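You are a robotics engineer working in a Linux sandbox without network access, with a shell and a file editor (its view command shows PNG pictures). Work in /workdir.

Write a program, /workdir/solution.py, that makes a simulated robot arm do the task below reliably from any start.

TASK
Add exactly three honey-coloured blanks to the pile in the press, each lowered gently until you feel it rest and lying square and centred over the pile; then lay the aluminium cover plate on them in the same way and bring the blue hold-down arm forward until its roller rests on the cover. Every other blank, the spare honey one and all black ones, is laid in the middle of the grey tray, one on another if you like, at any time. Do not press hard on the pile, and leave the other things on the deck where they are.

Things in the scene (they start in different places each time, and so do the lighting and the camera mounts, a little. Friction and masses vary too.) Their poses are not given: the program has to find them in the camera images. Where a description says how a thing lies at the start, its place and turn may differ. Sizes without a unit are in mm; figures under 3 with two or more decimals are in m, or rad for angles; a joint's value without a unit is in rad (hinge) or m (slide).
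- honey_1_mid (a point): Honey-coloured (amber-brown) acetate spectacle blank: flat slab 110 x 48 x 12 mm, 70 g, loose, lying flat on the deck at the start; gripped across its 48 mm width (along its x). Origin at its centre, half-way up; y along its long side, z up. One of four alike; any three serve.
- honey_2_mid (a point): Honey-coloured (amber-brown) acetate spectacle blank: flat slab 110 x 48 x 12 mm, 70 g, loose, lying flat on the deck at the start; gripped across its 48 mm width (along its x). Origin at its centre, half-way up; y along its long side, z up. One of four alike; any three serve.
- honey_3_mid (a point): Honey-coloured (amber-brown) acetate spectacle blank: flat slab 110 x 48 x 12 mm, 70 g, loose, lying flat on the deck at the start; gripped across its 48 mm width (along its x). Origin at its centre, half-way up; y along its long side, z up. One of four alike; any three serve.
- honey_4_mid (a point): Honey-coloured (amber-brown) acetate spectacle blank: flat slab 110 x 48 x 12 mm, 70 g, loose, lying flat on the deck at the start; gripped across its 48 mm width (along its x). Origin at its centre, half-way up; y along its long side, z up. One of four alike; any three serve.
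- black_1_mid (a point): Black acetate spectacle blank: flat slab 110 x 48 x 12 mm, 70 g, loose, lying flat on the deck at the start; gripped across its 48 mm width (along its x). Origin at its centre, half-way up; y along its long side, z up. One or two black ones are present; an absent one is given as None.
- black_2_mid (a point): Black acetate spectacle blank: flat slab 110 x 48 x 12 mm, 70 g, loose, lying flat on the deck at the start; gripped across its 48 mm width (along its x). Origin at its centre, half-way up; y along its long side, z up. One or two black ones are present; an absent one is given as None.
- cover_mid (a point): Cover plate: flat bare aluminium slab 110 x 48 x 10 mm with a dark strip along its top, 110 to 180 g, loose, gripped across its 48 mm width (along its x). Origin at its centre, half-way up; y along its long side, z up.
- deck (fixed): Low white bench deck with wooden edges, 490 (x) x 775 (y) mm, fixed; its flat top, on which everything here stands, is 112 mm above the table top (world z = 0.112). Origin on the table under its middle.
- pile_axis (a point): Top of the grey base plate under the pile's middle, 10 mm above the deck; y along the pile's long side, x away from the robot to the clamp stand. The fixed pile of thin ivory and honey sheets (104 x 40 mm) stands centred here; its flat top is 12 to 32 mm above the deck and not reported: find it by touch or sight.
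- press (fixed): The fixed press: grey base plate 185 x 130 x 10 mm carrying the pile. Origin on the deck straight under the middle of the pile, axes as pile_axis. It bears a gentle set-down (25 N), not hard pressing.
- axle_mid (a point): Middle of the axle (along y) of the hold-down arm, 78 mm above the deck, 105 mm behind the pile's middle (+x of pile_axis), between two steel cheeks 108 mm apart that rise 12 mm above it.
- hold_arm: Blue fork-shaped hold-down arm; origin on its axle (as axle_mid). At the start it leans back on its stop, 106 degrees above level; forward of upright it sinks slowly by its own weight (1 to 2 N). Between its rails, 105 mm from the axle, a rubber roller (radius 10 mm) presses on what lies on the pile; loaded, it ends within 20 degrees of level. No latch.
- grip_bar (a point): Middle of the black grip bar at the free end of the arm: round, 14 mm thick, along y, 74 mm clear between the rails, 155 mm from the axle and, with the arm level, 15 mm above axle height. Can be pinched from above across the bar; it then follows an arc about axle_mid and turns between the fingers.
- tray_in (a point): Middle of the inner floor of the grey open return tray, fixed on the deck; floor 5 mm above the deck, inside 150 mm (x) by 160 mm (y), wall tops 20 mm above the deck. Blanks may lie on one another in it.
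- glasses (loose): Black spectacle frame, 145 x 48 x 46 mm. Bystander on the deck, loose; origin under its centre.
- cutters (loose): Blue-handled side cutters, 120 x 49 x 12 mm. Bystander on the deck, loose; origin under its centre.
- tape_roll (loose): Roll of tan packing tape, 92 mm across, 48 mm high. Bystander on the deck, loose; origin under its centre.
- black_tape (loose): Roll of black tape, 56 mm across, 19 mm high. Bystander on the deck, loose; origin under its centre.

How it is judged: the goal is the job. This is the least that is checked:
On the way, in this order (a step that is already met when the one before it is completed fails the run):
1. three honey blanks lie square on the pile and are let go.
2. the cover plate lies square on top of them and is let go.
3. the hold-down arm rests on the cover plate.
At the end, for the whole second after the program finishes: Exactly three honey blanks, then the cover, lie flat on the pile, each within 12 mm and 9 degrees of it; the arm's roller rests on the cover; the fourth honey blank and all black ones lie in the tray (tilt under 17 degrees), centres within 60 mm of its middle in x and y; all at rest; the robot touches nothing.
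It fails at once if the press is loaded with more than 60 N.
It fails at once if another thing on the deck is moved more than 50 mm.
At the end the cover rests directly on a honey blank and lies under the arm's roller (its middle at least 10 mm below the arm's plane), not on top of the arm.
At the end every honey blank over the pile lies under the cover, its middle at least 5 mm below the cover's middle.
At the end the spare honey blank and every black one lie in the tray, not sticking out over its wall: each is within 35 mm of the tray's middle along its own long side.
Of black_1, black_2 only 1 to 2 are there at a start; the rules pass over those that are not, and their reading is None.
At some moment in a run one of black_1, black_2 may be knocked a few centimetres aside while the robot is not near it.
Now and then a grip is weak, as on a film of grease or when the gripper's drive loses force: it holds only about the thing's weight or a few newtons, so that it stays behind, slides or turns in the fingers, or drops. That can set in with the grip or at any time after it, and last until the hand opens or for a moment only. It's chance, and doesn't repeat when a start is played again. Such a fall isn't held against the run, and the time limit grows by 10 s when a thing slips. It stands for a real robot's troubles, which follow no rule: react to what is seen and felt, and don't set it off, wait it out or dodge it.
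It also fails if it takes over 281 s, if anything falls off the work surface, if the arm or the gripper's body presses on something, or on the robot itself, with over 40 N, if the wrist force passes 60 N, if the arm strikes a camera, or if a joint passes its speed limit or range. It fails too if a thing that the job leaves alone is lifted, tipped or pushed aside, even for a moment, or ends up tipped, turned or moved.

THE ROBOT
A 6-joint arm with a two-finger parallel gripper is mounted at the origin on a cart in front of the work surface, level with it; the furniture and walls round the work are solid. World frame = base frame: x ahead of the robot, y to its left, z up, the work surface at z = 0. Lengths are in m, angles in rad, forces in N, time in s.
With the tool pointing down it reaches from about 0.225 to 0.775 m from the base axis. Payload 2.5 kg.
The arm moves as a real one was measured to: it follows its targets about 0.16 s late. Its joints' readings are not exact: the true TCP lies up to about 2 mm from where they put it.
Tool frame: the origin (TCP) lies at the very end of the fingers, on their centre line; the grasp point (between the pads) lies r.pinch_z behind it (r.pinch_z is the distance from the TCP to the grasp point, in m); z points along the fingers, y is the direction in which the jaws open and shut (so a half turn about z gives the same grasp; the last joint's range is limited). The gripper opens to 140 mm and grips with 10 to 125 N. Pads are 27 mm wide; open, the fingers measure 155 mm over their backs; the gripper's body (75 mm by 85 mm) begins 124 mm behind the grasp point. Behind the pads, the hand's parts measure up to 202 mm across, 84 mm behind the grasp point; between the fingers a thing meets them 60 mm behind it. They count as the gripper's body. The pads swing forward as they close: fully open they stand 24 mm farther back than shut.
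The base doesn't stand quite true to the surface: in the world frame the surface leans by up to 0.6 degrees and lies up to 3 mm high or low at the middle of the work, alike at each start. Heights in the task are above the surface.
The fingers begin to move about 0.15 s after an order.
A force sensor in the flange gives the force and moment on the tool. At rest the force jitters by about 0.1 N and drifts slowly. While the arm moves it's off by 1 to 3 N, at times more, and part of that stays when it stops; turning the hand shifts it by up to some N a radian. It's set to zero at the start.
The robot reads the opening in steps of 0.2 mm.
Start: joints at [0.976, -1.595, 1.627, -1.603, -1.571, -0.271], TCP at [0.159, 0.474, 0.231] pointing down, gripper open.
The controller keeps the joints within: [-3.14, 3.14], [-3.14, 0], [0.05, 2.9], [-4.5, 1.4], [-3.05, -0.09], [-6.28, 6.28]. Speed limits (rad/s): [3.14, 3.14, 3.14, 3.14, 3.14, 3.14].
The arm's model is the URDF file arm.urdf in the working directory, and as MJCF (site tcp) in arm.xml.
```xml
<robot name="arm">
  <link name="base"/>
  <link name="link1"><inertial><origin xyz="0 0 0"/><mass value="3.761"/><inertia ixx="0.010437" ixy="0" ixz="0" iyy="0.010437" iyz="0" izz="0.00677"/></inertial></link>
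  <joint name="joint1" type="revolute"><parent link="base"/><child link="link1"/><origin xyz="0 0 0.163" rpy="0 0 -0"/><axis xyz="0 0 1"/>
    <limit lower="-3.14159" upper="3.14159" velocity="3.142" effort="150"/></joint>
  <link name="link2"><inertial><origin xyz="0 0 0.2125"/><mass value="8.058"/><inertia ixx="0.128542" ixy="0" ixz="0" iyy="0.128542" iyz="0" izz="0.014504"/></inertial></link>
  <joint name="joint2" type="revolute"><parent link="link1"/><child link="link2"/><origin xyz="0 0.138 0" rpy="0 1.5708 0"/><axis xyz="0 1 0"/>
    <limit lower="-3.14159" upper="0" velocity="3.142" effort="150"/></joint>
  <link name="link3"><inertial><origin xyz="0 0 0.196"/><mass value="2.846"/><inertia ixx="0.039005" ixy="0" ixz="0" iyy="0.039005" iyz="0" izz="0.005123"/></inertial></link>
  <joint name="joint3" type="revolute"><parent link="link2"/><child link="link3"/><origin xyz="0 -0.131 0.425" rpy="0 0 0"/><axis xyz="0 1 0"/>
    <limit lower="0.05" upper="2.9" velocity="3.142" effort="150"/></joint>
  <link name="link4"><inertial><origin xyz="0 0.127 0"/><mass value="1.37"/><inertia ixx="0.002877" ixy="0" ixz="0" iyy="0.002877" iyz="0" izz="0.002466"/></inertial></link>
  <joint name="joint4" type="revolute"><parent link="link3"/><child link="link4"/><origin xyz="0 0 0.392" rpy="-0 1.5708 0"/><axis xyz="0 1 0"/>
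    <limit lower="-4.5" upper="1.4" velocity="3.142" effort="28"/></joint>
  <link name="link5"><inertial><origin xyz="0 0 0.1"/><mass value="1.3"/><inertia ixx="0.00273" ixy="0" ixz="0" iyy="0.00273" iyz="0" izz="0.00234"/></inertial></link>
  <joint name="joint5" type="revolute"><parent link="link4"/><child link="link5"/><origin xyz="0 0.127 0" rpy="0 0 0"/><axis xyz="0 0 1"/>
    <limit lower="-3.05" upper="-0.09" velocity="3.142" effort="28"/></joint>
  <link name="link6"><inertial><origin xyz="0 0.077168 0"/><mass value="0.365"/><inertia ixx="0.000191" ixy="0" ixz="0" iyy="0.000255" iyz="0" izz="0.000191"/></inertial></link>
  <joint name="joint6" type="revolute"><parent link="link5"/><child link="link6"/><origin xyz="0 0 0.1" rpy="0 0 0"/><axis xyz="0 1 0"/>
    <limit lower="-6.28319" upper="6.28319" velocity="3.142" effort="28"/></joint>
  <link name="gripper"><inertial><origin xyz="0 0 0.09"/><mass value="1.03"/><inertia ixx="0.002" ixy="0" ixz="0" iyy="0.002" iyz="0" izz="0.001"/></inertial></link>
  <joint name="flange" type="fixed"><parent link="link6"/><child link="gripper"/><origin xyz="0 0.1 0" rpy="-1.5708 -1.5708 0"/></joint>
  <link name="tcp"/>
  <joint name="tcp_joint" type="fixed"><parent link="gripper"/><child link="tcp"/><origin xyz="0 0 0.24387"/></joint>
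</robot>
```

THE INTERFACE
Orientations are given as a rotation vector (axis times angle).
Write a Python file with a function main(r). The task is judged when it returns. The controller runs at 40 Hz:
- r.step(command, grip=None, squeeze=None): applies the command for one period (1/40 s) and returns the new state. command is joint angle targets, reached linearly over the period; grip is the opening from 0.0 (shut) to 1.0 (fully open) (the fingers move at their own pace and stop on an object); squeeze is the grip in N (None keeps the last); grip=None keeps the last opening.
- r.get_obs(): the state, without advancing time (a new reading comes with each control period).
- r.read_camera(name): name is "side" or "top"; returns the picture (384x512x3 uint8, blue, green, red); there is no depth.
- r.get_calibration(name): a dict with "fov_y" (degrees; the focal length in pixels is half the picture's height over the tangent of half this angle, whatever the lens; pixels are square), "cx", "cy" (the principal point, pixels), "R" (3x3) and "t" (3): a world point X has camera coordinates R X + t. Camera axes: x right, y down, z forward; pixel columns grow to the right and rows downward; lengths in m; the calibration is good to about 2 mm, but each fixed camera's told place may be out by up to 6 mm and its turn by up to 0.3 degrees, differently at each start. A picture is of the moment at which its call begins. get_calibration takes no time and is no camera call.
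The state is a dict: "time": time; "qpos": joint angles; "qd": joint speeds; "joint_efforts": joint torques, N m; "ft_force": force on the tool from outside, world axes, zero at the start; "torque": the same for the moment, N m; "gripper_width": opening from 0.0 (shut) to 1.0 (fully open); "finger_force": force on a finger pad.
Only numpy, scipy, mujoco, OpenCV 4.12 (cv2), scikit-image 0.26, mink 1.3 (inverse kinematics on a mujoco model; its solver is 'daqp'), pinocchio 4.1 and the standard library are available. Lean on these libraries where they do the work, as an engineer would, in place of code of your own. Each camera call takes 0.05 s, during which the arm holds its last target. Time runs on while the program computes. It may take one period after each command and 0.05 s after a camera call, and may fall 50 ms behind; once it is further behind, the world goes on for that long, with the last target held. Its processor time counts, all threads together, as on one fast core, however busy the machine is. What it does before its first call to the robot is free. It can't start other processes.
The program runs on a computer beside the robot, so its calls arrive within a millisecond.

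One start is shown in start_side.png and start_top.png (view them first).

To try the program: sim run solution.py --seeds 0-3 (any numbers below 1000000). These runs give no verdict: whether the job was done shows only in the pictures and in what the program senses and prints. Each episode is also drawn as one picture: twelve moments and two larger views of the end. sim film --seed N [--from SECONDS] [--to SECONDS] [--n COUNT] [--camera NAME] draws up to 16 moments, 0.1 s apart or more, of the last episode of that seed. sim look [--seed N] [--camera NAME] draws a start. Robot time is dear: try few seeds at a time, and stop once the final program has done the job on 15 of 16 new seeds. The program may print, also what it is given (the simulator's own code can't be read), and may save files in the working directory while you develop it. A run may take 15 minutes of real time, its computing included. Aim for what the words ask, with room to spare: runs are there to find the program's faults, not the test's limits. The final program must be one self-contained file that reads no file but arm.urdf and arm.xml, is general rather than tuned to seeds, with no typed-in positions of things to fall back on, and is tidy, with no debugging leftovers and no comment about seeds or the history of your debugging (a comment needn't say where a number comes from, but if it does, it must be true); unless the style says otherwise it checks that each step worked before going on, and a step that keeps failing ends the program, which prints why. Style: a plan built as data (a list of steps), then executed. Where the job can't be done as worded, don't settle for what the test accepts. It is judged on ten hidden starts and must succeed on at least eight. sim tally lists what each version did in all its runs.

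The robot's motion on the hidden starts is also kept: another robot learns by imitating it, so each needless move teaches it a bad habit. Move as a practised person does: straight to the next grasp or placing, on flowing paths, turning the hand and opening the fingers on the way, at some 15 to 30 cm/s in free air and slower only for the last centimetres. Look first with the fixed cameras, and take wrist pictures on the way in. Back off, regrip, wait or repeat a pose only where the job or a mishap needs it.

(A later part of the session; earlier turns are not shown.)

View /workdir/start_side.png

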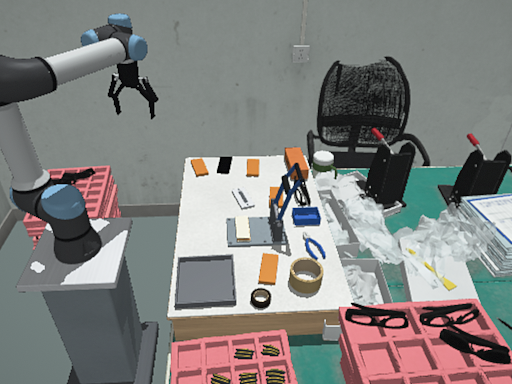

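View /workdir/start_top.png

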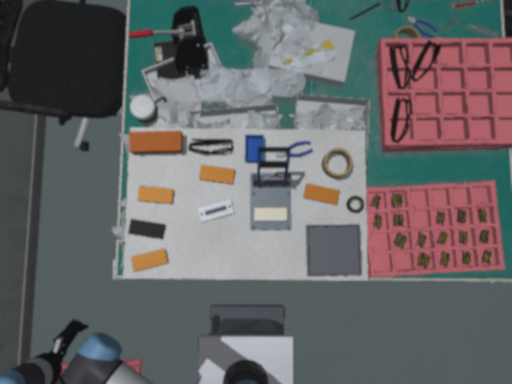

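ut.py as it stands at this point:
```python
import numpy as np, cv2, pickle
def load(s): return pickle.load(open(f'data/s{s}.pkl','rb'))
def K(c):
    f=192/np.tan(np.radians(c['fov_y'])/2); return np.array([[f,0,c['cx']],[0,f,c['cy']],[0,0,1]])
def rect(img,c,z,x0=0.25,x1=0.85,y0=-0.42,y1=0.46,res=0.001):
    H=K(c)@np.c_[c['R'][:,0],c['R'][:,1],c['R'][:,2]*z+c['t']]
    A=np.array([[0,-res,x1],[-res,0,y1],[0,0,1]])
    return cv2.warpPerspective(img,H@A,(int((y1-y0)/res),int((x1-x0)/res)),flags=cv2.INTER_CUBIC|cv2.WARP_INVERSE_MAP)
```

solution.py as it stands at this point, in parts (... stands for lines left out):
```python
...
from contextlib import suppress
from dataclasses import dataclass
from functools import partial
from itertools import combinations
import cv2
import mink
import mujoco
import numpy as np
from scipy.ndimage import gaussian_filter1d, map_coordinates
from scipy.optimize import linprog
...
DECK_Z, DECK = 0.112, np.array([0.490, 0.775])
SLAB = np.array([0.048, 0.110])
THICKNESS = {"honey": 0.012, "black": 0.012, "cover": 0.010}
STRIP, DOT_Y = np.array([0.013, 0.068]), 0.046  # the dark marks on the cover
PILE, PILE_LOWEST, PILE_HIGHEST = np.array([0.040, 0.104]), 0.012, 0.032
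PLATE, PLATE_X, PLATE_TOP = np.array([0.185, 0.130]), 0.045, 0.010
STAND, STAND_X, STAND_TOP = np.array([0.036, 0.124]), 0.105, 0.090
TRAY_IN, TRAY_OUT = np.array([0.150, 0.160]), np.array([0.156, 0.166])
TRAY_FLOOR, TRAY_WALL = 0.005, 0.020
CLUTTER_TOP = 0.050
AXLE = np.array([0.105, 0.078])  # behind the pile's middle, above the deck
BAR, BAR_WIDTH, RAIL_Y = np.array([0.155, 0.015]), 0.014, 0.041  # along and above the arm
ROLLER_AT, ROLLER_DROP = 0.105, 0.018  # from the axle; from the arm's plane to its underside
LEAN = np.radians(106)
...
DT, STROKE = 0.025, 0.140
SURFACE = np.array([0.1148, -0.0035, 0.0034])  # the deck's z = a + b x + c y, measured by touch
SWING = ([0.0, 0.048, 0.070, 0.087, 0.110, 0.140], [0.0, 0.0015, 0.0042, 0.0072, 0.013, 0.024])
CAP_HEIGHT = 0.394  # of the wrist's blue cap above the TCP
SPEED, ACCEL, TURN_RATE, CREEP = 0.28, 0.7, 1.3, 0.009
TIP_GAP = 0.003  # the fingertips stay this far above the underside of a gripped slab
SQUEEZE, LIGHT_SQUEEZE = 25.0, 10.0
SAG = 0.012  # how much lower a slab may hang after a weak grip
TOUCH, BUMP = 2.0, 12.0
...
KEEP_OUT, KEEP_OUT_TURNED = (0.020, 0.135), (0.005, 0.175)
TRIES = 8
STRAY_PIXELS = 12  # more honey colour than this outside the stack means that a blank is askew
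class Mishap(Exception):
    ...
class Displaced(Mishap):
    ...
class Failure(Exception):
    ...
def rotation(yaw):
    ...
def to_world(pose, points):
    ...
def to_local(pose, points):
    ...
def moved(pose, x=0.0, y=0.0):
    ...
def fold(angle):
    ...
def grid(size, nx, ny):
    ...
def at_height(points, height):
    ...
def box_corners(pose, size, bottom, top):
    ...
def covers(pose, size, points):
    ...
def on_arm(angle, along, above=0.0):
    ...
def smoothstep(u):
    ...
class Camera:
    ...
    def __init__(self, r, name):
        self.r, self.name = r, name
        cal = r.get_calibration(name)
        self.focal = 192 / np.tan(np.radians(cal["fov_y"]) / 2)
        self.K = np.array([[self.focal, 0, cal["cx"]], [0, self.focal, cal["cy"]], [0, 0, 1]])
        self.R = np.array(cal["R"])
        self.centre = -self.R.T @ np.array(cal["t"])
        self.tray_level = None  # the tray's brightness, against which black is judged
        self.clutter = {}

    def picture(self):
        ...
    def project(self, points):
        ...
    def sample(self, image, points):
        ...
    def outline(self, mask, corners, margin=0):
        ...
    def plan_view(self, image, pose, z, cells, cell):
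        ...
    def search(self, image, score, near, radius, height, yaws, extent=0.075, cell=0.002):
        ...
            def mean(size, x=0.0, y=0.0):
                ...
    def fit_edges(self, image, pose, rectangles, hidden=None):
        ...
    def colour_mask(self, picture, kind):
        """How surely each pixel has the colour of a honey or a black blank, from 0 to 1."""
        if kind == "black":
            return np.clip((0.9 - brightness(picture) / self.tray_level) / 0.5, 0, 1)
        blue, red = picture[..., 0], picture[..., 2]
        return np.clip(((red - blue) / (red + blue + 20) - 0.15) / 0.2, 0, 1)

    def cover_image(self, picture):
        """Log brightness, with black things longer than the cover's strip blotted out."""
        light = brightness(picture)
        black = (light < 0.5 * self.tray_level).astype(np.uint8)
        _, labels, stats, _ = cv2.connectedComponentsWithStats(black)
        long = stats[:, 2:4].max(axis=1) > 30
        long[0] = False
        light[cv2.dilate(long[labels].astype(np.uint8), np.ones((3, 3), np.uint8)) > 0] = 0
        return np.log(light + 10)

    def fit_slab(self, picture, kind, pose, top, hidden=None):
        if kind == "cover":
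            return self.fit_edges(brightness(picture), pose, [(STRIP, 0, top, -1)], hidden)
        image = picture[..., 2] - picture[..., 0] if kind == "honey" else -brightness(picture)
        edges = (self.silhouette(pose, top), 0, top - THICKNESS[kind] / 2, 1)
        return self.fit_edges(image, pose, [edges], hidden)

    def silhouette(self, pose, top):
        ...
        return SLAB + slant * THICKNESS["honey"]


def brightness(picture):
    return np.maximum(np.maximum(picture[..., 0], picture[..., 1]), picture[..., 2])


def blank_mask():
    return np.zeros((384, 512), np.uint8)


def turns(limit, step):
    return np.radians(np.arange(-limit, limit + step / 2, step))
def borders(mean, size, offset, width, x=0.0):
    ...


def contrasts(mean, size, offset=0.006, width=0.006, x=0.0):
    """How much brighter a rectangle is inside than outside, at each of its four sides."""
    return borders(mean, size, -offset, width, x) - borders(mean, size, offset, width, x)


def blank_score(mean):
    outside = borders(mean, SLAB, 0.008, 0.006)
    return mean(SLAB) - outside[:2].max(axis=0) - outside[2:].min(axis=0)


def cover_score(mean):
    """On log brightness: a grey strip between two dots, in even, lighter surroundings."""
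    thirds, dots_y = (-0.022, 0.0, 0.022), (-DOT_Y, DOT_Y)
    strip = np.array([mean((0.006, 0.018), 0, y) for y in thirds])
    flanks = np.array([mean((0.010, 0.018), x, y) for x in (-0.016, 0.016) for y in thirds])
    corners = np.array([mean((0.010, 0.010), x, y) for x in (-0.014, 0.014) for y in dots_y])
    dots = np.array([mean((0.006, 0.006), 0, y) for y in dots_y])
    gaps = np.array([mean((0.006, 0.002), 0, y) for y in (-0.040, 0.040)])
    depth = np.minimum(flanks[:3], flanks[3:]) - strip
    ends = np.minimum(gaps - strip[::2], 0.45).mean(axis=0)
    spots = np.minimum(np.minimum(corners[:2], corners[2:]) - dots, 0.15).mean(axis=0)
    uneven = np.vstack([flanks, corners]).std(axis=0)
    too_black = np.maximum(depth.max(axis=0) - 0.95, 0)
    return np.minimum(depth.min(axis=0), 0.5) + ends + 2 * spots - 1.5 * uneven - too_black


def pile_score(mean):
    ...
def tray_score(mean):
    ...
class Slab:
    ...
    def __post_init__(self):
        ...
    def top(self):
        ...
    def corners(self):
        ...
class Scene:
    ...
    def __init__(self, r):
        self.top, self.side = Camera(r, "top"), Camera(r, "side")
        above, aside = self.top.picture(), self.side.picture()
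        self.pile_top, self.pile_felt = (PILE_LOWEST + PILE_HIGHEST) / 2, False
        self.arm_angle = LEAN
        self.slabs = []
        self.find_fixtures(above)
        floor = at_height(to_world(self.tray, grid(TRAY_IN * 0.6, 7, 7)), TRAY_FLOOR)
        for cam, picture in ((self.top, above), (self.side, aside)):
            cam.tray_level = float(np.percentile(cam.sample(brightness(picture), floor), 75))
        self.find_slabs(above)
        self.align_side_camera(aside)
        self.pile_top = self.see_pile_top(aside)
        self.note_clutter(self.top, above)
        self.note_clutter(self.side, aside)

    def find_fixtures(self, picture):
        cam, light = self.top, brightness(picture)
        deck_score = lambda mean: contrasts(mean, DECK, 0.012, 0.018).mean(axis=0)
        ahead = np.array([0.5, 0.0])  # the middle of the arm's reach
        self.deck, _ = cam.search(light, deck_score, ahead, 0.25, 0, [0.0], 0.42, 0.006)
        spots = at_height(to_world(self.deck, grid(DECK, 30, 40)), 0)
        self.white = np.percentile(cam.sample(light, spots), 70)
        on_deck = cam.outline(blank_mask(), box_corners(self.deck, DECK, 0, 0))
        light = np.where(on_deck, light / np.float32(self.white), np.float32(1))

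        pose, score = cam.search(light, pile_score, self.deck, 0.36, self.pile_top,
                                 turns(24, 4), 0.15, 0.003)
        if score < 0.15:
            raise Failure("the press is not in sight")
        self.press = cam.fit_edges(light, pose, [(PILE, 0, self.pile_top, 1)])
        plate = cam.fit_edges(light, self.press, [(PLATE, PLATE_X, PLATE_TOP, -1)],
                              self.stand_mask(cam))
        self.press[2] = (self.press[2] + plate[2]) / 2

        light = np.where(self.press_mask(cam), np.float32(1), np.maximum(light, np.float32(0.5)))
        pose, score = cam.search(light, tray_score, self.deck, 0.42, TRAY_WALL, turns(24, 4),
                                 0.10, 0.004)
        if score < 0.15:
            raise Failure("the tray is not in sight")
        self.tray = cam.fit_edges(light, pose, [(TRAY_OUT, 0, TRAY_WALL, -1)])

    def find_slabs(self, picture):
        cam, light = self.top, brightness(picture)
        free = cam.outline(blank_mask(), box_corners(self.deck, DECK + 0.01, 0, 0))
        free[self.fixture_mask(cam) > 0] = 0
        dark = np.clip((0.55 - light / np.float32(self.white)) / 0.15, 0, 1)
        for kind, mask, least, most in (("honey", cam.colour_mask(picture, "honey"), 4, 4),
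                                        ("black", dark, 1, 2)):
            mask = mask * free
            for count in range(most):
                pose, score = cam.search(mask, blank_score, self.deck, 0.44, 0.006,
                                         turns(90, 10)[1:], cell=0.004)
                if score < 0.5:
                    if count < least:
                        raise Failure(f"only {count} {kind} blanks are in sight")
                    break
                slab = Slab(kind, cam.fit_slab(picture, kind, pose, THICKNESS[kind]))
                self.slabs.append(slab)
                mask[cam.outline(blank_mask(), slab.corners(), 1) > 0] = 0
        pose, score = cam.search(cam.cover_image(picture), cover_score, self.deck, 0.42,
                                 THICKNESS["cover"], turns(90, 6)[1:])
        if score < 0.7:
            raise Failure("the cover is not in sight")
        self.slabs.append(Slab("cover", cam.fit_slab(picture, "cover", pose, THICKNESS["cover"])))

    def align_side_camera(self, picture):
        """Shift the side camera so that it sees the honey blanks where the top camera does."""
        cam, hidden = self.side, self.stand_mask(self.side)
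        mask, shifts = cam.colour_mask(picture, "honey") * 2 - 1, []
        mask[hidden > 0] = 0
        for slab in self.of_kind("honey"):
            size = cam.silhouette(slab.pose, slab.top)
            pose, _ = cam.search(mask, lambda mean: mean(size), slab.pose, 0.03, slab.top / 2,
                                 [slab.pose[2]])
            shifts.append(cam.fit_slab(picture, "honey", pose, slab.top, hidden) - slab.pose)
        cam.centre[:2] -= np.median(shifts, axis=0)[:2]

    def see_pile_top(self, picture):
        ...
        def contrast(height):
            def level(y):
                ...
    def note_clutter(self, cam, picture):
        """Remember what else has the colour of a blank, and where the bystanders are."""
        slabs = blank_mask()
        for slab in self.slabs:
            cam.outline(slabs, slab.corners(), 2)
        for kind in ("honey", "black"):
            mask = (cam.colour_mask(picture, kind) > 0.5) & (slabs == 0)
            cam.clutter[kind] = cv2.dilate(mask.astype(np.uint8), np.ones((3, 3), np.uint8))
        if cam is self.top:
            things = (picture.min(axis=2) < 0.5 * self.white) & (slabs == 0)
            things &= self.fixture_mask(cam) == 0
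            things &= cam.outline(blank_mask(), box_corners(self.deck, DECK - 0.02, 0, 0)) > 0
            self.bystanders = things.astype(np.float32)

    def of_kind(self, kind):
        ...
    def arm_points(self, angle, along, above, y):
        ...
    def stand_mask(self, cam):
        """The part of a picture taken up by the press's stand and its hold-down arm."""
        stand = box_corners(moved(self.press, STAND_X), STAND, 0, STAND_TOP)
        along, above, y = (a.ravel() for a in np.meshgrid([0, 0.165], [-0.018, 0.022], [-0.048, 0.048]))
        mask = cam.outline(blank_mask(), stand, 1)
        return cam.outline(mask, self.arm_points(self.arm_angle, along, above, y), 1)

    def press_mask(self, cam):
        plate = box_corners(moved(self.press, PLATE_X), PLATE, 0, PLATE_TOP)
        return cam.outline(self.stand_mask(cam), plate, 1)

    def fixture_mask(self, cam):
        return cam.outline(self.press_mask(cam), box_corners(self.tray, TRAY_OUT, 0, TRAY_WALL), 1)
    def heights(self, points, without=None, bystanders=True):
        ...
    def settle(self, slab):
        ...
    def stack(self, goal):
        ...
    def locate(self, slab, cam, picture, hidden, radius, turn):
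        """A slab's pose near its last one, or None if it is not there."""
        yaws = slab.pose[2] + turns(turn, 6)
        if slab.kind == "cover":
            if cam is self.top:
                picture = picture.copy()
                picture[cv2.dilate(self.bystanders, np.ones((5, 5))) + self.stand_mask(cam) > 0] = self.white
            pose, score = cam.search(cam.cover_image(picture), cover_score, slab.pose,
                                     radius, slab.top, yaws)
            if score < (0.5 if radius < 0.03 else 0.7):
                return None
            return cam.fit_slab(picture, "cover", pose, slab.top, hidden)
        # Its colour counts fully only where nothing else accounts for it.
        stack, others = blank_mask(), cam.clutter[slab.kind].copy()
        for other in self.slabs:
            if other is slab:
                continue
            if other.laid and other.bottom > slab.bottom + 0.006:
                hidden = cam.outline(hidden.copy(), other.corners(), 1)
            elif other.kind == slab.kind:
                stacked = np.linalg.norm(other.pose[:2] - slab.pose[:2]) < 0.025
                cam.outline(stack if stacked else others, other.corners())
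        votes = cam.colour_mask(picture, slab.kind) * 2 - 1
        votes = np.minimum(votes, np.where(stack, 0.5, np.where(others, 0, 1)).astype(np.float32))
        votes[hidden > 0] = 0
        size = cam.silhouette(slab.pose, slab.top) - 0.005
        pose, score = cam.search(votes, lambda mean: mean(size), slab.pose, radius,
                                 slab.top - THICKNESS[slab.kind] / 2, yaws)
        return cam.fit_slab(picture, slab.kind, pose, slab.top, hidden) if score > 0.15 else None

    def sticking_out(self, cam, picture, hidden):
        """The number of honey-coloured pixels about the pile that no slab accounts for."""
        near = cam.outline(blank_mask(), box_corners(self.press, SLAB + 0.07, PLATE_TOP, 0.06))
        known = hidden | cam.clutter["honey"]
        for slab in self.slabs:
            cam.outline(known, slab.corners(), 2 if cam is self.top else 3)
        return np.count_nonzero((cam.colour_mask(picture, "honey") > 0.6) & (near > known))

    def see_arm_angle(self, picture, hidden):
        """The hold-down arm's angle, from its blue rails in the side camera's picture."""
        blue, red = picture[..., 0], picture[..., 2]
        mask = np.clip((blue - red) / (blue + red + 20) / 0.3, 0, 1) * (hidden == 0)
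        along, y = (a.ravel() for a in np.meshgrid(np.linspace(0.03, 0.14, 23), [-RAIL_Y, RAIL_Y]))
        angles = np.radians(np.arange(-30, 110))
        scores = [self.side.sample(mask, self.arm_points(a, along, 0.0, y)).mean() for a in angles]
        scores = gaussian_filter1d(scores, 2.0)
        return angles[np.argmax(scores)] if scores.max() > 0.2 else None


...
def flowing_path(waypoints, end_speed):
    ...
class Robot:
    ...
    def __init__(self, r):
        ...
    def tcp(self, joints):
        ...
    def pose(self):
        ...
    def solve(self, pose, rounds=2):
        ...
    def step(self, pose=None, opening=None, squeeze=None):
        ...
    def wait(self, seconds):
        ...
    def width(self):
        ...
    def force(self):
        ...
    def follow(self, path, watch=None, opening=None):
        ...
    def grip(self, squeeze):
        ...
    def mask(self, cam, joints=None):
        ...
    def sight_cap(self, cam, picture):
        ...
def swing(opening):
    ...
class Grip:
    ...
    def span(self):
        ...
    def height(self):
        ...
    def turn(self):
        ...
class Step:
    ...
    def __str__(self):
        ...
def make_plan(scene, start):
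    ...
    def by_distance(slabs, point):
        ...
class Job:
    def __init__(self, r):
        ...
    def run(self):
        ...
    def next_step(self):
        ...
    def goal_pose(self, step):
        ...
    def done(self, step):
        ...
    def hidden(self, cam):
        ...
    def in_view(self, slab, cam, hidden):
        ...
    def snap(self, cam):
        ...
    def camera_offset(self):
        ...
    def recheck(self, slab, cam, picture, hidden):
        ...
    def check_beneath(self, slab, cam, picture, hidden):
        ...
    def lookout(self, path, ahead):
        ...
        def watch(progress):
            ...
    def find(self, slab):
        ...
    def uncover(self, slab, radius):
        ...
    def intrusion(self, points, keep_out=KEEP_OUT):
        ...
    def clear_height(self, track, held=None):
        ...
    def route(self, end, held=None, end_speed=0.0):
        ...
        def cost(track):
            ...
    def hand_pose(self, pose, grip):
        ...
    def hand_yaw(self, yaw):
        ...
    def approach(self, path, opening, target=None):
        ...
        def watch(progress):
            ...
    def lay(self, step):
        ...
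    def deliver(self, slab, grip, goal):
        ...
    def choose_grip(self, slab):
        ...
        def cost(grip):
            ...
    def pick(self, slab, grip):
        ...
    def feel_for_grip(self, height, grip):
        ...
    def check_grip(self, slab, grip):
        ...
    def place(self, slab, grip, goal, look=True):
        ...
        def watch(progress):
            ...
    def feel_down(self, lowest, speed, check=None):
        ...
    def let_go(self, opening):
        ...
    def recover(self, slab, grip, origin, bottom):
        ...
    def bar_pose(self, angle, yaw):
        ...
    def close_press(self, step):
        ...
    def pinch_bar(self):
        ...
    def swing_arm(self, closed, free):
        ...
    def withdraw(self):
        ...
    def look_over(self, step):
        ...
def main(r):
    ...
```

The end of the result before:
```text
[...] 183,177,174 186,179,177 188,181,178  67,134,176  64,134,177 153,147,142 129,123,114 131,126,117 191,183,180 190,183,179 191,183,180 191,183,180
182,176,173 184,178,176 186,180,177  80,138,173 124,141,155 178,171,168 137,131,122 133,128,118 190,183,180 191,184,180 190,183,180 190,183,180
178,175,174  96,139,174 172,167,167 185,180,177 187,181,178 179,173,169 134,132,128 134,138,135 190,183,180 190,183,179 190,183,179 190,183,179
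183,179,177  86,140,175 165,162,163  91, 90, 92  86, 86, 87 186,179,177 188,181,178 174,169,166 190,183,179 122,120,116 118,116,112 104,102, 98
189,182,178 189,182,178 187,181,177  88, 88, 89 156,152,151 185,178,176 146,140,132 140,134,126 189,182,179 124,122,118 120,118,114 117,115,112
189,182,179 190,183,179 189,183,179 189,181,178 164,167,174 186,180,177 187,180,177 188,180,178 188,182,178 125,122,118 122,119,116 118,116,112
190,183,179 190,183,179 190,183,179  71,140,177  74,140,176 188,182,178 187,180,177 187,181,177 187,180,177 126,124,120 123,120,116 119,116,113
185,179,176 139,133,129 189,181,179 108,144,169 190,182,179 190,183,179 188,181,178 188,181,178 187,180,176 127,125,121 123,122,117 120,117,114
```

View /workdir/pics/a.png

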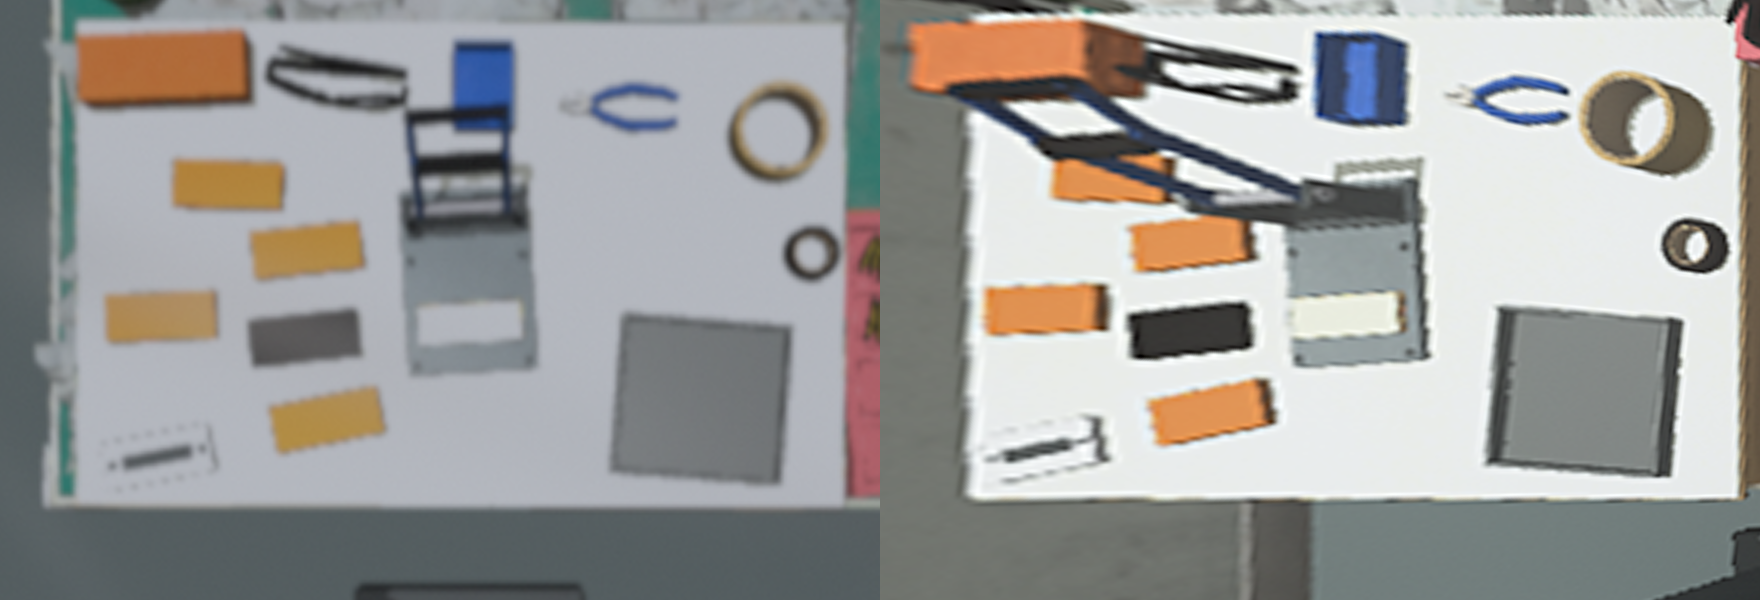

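```bash
cd /workdir; python3 - <<'E'
s=open('solution.py').read()
def rep(a,b):
    global s
    assert s.count(a)==1,(s.count(a),a); s=s.replace(a,b)
def between(a,b,new):
    global s
    i=s.index(a); j=s.index(b,i); s=s[:i]+new+s[j:]
between("    def cover_image","    def fit_slab","")
rep('''        blue, red = picture[..., 0], picture[..., 2]
        return np.clip(((red - blue) / (red + blue + 20) - 0.15) / 0.2, 0, 1)
''','''        return np.clip((warmth(picture) - self.deck_warmth - 0.11) / 0.16, 0, 1)
''')
rep('''        self.tray_level = None  # the tray's brightness, against which black is judged
''','''        self.tray_level = None  # the tray's brightness, against which black is judged
        self.deck_warmth = None  # the tint of the light, against which honey is judged
''')
rep('''def blank_mask():''','''def warmth(picture):
    """Positive for amber, negative for blue, and much the same in sun and shade."""
    blue, red = picture[..., 0], picture[..., 2]
    return (red - blue) / (red + blue + 20)


def grow(mask, pixels):
    return cv2.dilate(mask.astype(np.uint8), np.ones((2 * pixels + 1,) * 2, np.uint8)) > 0


def blank_mask():''')
rep('''        blue, red = picture[..., 0], picture[..., 2]
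        mask = np.clip((blue - red) / (blue + red + 20) / 0.3, 0, 1) * (hidden == 0)''','''        mask = np.clip(-warmth(picture) / 0.3, 0, 1) * (hidden == 0)''')
rep('''def blank_score(mean):
''','''def honey_score(mean):
    """On the colour mask: filled, and with nothing of the colour along its sides."""
''')
rep('''def cover_score(mean):''','''def black_score(mean):
    """On log brightness: darker all over than its surroundings, even where it shines."""
    inside = np.max([mean((0.010, 0.024), x, y) for x, y in grid(np.array([0.024, 0.072]), 3, 4)], axis=0)
    step = borders(mean, SLAB, 0.006, 0.004) - inside
    return np.minimum(step[:2].min(axis=0), step[2:].mean(axis=0))


def cover_score(mean):''')
rep('''        for cam, picture in ((self.top, above), (self.side, aside)):
''','''        deck = at_height(to_world(self.deck, grid(DECK, 20, 30)), 0)
        for cam, picture in ((self.top, above), (self.side, aside)):
            cam.deck_warmth = float(np.median(cam.sample(warmth(picture), deck)))
''')
between("    def find_slabs","    def align_side",'''    def find_slabs(self, picture):
        cam = self.top
        taken = (self.fixture_mask(cam) > 0) | (self.deck_mask(0.01) == 0)
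        honey, light = cam.colour_mask(picture, "honey") * ~taken, self.plain_image(picture, taken)
        for kind, image, blank, score, least_score, cell, step, counts in (
                ("honey", honey, 0.0, honey_score, 0.5, 0.004, 10, (4, 4)),
                ("black", light, np.log(self.white), black_score, BLACK_MATCH, 0.003, 8, (1, 2)),
                ("cover", light, np.log(self.white), cover_score, COVER_MATCH, 0.002, 6, (1, 1))):
            for count in range(counts[1]):
                pose, match = cam.search(image, score, self.deck, 0.43, THICKNESS[kind],
                                         turns(48, step), cell=cell)
                if match < least_score:
                    if count < counts[0]:
                        raise Failure(f"only {count} {kind} slabs are in sight")
                    break
                slab = Slab(kind, cam.fit_slab(picture, kind, pose, THICKNESS[kind]))
                self.slabs.append(slab)
                image[cam.outline(blank_mask(), slab.corners(), 1) > 0] = blank

    def plain_image(self, picture, ignored):
        """Log brightness from above, with coloured things and an ignored part made deck-white."""
        light = brightness(picture)
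        coloured = np.abs(warmth(picture) - self.top.deck_warmth) > 0.22
        light[(coloured & (light > 0.4 * self.white)) | ignored] = self.white
        return np.log(light + 10)

''')
rep("turns(48, step)","turns(90, step)[1:]")
rep("TRIES = 8\n","TRIES = 8\nBLACK_MATCH, COVER_MATCH = 0.33, 0.7  # the least scores that are taken for the thing\n")
rep('''    def press_mask(''','''    def deck_mask(self, margin):
        return self.top.outline(blank_mask(), box_corners(self.deck, DECK + margin, 0, 0))

    def press_mask(''')
rep('''        on_deck = cam.outline(blank_mask(), box_corners(self.deck, DECK, 0, 0))
        light = np.where(on_deck,''','''        light = np.where(self.deck_mask(0),''')
rep("cam.outline(blank_mask(), box_corners(self.deck, DECK - 0.02, 0, 0)) > 0","self.deck_mask(-0.02) > 0")
rep("cv2.dilate(mask.astype(np.uint8), np.ones((3, 3), np.uint8))","grow(mask, 1).astype(np.uint8)")
between('''        if slab.kind == "cover":
            if cam''','''        stack, others =''','''        pose = None
        if slab.kind != "cover":
            pose = self.search_by_colour(slab, cam, picture, hidden, radius, yaws)
        if pose is None and slab.kind != "honey":
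            pose = self.search_by_contrast(slab, cam, picture, radius, yaws)
        return None if pose is None else cam.fit_slab(picture, slab.kind, pose, slab.top, hidden)

    def search_by_contrast(self, slab, cam, picture, radius, yaws):
        if cam is self.top:
            ignored = grow(self.bystanders, 2) | (self.stand_mask(cam) > 0)
            for other in self.of_kind("black"):
                if other is not slab and np.linalg.norm(other.pose[:2] - slab.pose[:2]) > 0.025:
                    ignored |= cam.outline(blank_mask(), other.corners(), 1) > 0
            image = self.plain_image(picture, ignored)
        else:
            image = np.log(brightness(picture) + 10)
        score, least = (cover_score, COVER_MATCH) if slab.kind == "cover" else (black_score, BLACK_MATCH)
        pose, match = cam.search(image, score, slab.pose, radius, slab.top, yaws)
        # Just where it is expected, a poorer match will do.
        return pose if match > least * (0.7 if radius < 0.05 else 1.0) else None

    def search_by_colour(self, slab, cam, picture, hidden, radius, yaws):
        """A blank's colour counts fully only where nothing else accounts for it."""
''')
rep("        return cam.fit_slab(picture, slab.kind, pose, slab.top, hidden) if score > 0.15 else None","        return pose if score > 0.15 else None")
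rep('''(cam.colour_mask(picture, "honey") > 0.6) & (near''','''(cam.colour_mask(picture, "honey") > 0.9) & (near''')
open('solution.py','w').write(s)
E
cat > off2.py <<'E'
import glob,time
from ut import *
import solution as S
class R:
    def __init__(s,d): s.d=d
    def get_calibration(s,n): return s.d[n+'_cal']
    def read_camera(s,n): return s.d[n][0]
orig=S.Camera.search; sc=[]
def srch(self,im,f,*a,**k):
    p,s=orig(self,im,f,*a,**k); sc.append((f.__name__,p,s,im)); return p,s
S.Camera.search=srch
for f in sorted(glob.glob('data/s*.pkl')):
    d=pickle.load(open(f,'rb')); sc.clear(); t=time.process_time()
    try: w=S.Scene(R(d))
    except S.Failure as e: print(f,e,[(x[0][:2],round(x[2],2)) for x in sc]); continue
    t=time.process_time()-t; g=lambda n:[x for x in sc if x[0]==n+'_score']
    out=''
    for n,cell,st in (('honey',.004,10),('black',.003,8),('cover',.002,6)):
        v=[x[2] for x in g(n)][:len(w.of_kind(n))]
        p,s=orig(w.top,g(n)[0][3],getattr(S,n+'_score'),w.deck,.43,.012,S.turns(90,st),cell=cell)
        out+=' | %s %d min %.2f false %.2f (%.2f %.2f)'%(n,len(v),min(v),s,*p[:2])
    ok=[w.locate(s,w.top,d['top'][0].astype(np.float32),w.stand_mask(w.top),.15,90) for s in w.slabs]
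    print(f[-10:-4],'%.2fs'%t,out,'relocate %.1f'%max(1e3*np.linalg.norm(p[:2]-s.pose[:2]) if p is not None else 999 for p,s in zip(ok,w.slabs)))
E
python3 off2.py
```

```text
ata/s0 1.20s  | honey 4 min 0.79 false 0.27 (0.79 0.33) | black 2 min 1.15 false 0.02 (0.65 0.19) | cover 1 min 1.23 false 0.95 (0.74 0.07) relocate 0.4
ata/s1 0.94s  | honey 4 min 0.84 false 0.26 (0.78 0.27) | black 2 min 1.61 false 0.05 (0.58 -0.34) | cover 1 min 1.22 false 1.01 (0.74 0.28) relocate 0.5
ta/s10 1.03s  | honey 4 min 0.85 false 0.28 (0.78 0.34) | black 1 min 0.91 false 0.07 (0.59 -0.34) | cover 1 min 1.21 false 0.92 (0.79 0.10) relocate 0.3
ta/s11 1.00s  | honey 4 min 0.86 false 0.25 (0.73 0.21) | black 2 min 1.57 false 0.14 (0.75 -0.29) | cover 1 min 1.23 false 1.01 (0.66 -0.39) relocate 0.6
ata/s2 1.00s  | honey 4 min 0.85 false 0.28 (0.79 0.27) | black 2 min 1.08 false 0.09 (0.80 0.21) | cover 1 min 1.22 false 1.07 (0.75 0.30) relocate 0.4
ata/s3 0.97s  | honey 4 min 0.86 false 0.27 (0.79 0.27) | black 1 min 1.03 false 0.03 (0.47 0.29) | cover 1 min 1.20 false 1.01 (0.75 0.07) relocate 0.1
ata/s4 1.02s  | honey 4 min 0.85 false 0.26 (0.78 0.27) | black 2 min 1.28 false 0.04 (0.58 -0.35) | cover 1 min 1.23 false 0.99 (0.71 0.08) relocate 0.3
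ata/s5 1.12s  | honey 4 min 0.85 false 0.28 (0.78 0.33) | black 2 min 1.19 false 0.02 (0.56 -0.32) | cover 1 min 1.24 false 1.04 (0.76 0.05) relocate 2.0
ata/s6 0.91s  | honey 4 min 0.83 false 0.27 (0.79 0.27) | black 2 min 0.82 false 0.05 (0.59 -0.36) | cover 1 min 1.20 false 0.94 (0.34 -0.23) relocate 0.2
ata/s7 0.89s  | honey 4 min 0.86 false 0.26 (0.78 0.34) | black 1 min 1.20 false 0.05 (0.60 -0.35) | cover 1 min 1.23 false 0.97 (0.74 0.07) relocate 0.3
ata/s8 0.92s  | honey 4 min 0.84 false 0.26 (0.75 0.20) | black 1 min 1.03 false 0.04 (0.58 -0.36) | cover 1 min 1.23 false 0.88 (0.75 0.11) relocate 0.1
ata/s9 0.88s  | honey 4 min 0.85 false 0.25 (0.84 0.21) | black 2 min 1.11 false 0.05 (0.58 -0.35) | cover 1 min 1.22 false 0.91 (0.35 0.31) relocate 0.2
887862 0.91s  | honey 4 min 0.84 false 0.27 (0.79 0.28) | black 1 min 0.86 false 0.03 (0.59 -0.34) | cover 1 min 1.21 false 0.89 (0.75 0.34) relocate 1.2
312994 0.85s  | honey 4 min 0.83 false 0.29 (0.78 0.25) | black 1 min 0.83 false 0.01 (0.51 0.29) | cover 1 min 1.22 false 0.86 (0.67 -0.40) relocate 0.2
225690 0.84s  | honey 4 min 0.85 false 0.28 (0.79 0.28) | black 1 min 1.17 false 0.03 (0.58 -0.34) | cover 1 min 1.23 false 0.97 (0.71 0.09) relocate 0.3
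183351 0.88s  | honey 4 min 0.85 false 0.29 (0.79 0.27) | black 1 min 1.29 false 0.09 (0.59 -0.34) | cover 1 min 1.23 false 1.02 (0.75 0.31) relocate 0.6
046820 0.88s  | honey 4 min 0.84 false 0.26 (0.74 0.20) | black 1 min 1.36 false 0.05 (0.57 -0.35) | cover 1 min 1.22 false 0.99 (0.74 0.31) relocate 0.9
305394 0.87s  | honey 4 min 0.86 false 0.26 (0.75 0.20) | black 1 min 1.31 false 0.15 (0.51 0.04) | cover 1 min 0.96 false 0.96 (0.40 0.31) relocate 0.5
937616 0.81s  | honey 4 min 0.85 false 0.25 (0.79 0.28) | black 1 min 1.10 false 0.04 (0.58 -0.34) | cover 1 min 1.23 false 0.99 (0.75 0.32) relocate 0.1
746957 0.99s  | honey 4 min 0.87 false 0.26 (0.79 0.27) | black 1 min 1.47 false 0.03 (0.58 -0.34) | cover 1 min 1.23 false 0.91 (0.34 0.11) relocate 0.4
096358 0.95s  | honey 4 min 0.85 false 0.26 (0.74 0.20) | black 2 min 1.46 false 0.12 (0.76 -0.31) | cover 1 min 1.23 false 0.88 (0.33 -0.05) relocate 0.4
224809 1.00s  | honey 4 min 0.84 false 0.27 (0.79 0.27) | black 1 min 1.24 false 0.05 (0.59 -0.35) | cover 1 min 1.23 false 0.89 (0.75 0.05) relocate 0.5
452725 0.94s  | honey 4 min 0.84 false 0.30 (0.78 0.32) | black 1 min 1.27 false 0.03 (0.57 -0.36) | cover 1 min 1.22 false 0.99 (0.83 -0.13) relocate 1.6
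806713 0.98s  | honey 4 min 0.85 false 0.26 (0.75 0.20) | black 2 min 1.34 false 0.12 (0.75 -0.29) | cover 1 min 1.22 false 0.99 (0.75 0.05) relocate 0.5
154652 0.85s  | honey 4 min 0.83 false 0.27 (0.79 0.34) | black 1 min 0.81 false 0.02 (0.60 -0.31) | cover 1 min 1.08 false 0.92 (0.76 0.07) relocate 0.1
854258 0.89s  | honey 4 min 0.85 false 0.27 (0.78 0.34) | black 2 min 1.48 false 0.07 (0.62 -0.34) | cover 1 min 1.22 false 0.98 (0.72 -0.38) relocate 0.2
798241 0.86s  | honey 4 min 0.85 false 0.26 (0.74 0.20) | black 2 min 1.07 false 0.04 (0.57 -0.36) | cover 1 min 1.09 false 0.97 (0.74 0.10) relocate 0.2
413583 0.89s  | honey 4 min 0.82 false 0.26 (0.75 0.20) | black 1 min 0.59 false 0.05 (0.60 -0.35) | cover 1 min 1.23 false 0.98 (0.75 0.28) relocate 0.1
292972 0.89s  | honey 4 min 0.82 false 0.28 (0.78 0.27) | black 1 min 0.97 false 0.04 (0.59 -0.35) | cover 1 min 1.23 false 0.91 (0.79 0.11) relocate 0.2
228027 0.87s  | honey 4 min 0.85 false 0.28 (0.78 0.33) | black 1 min 1.66 false 0.15 (0.73 -0.30) | cover 1 min 1.21 false 1.04 (0.63 0.39) relocate 0.3
048816 0.87s  | honey 4 min 0.85 false 0.27 (0.78 0.27) | black 1 min 1.38 false 0.04 (0.57 -0.34) | cover 1 min 1.23 false 0.94 (0.75 0.08) relocate 0.3
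773131 0.92s  | honey 4 min 0.84 false 0.29 (0.79 0.27) | black 2 min 0.88 false 0.04 (0.58 -0.34) | cover 1 min 1.22 false 0.96 (0.34 -0.12) relocate 0.2
732562 0.97s  | honey 4 min 0.84 false 0.27 (0.78 0.26) | black 1 min 1.18 false 0.05 (0.57 -0.35) | cover 1 min 1.23 false 0.93 (0.34 0.05) relocate 0.4
486423 0.95s  | honey 4 min 0.82 false 0.30 (0.78 0.26) | black 1 min 0.97 false 0.08 (0.35 0.19) | cover 1 min 1.21 false 0.99 (0.76 0.09) relocate 0.5
562915 0.96s  | honey 4 min 0.84 false 0.29 (0.78 0.33) | black 2 min 0.78 false 0.03 (0.39 0.32) | cover 1 min 1.23 false 0.88 (0.74 0.29) relocate 0.2
461584 0.99s  | honey 4 min 0.88 false 0.26 (0.75 0.21) | black 1 min 1.39 false 0.12 (0.77 0.17) | cover 1 min 1.22 false 0.82 (0.49 -0.34) relocate 0.1
```

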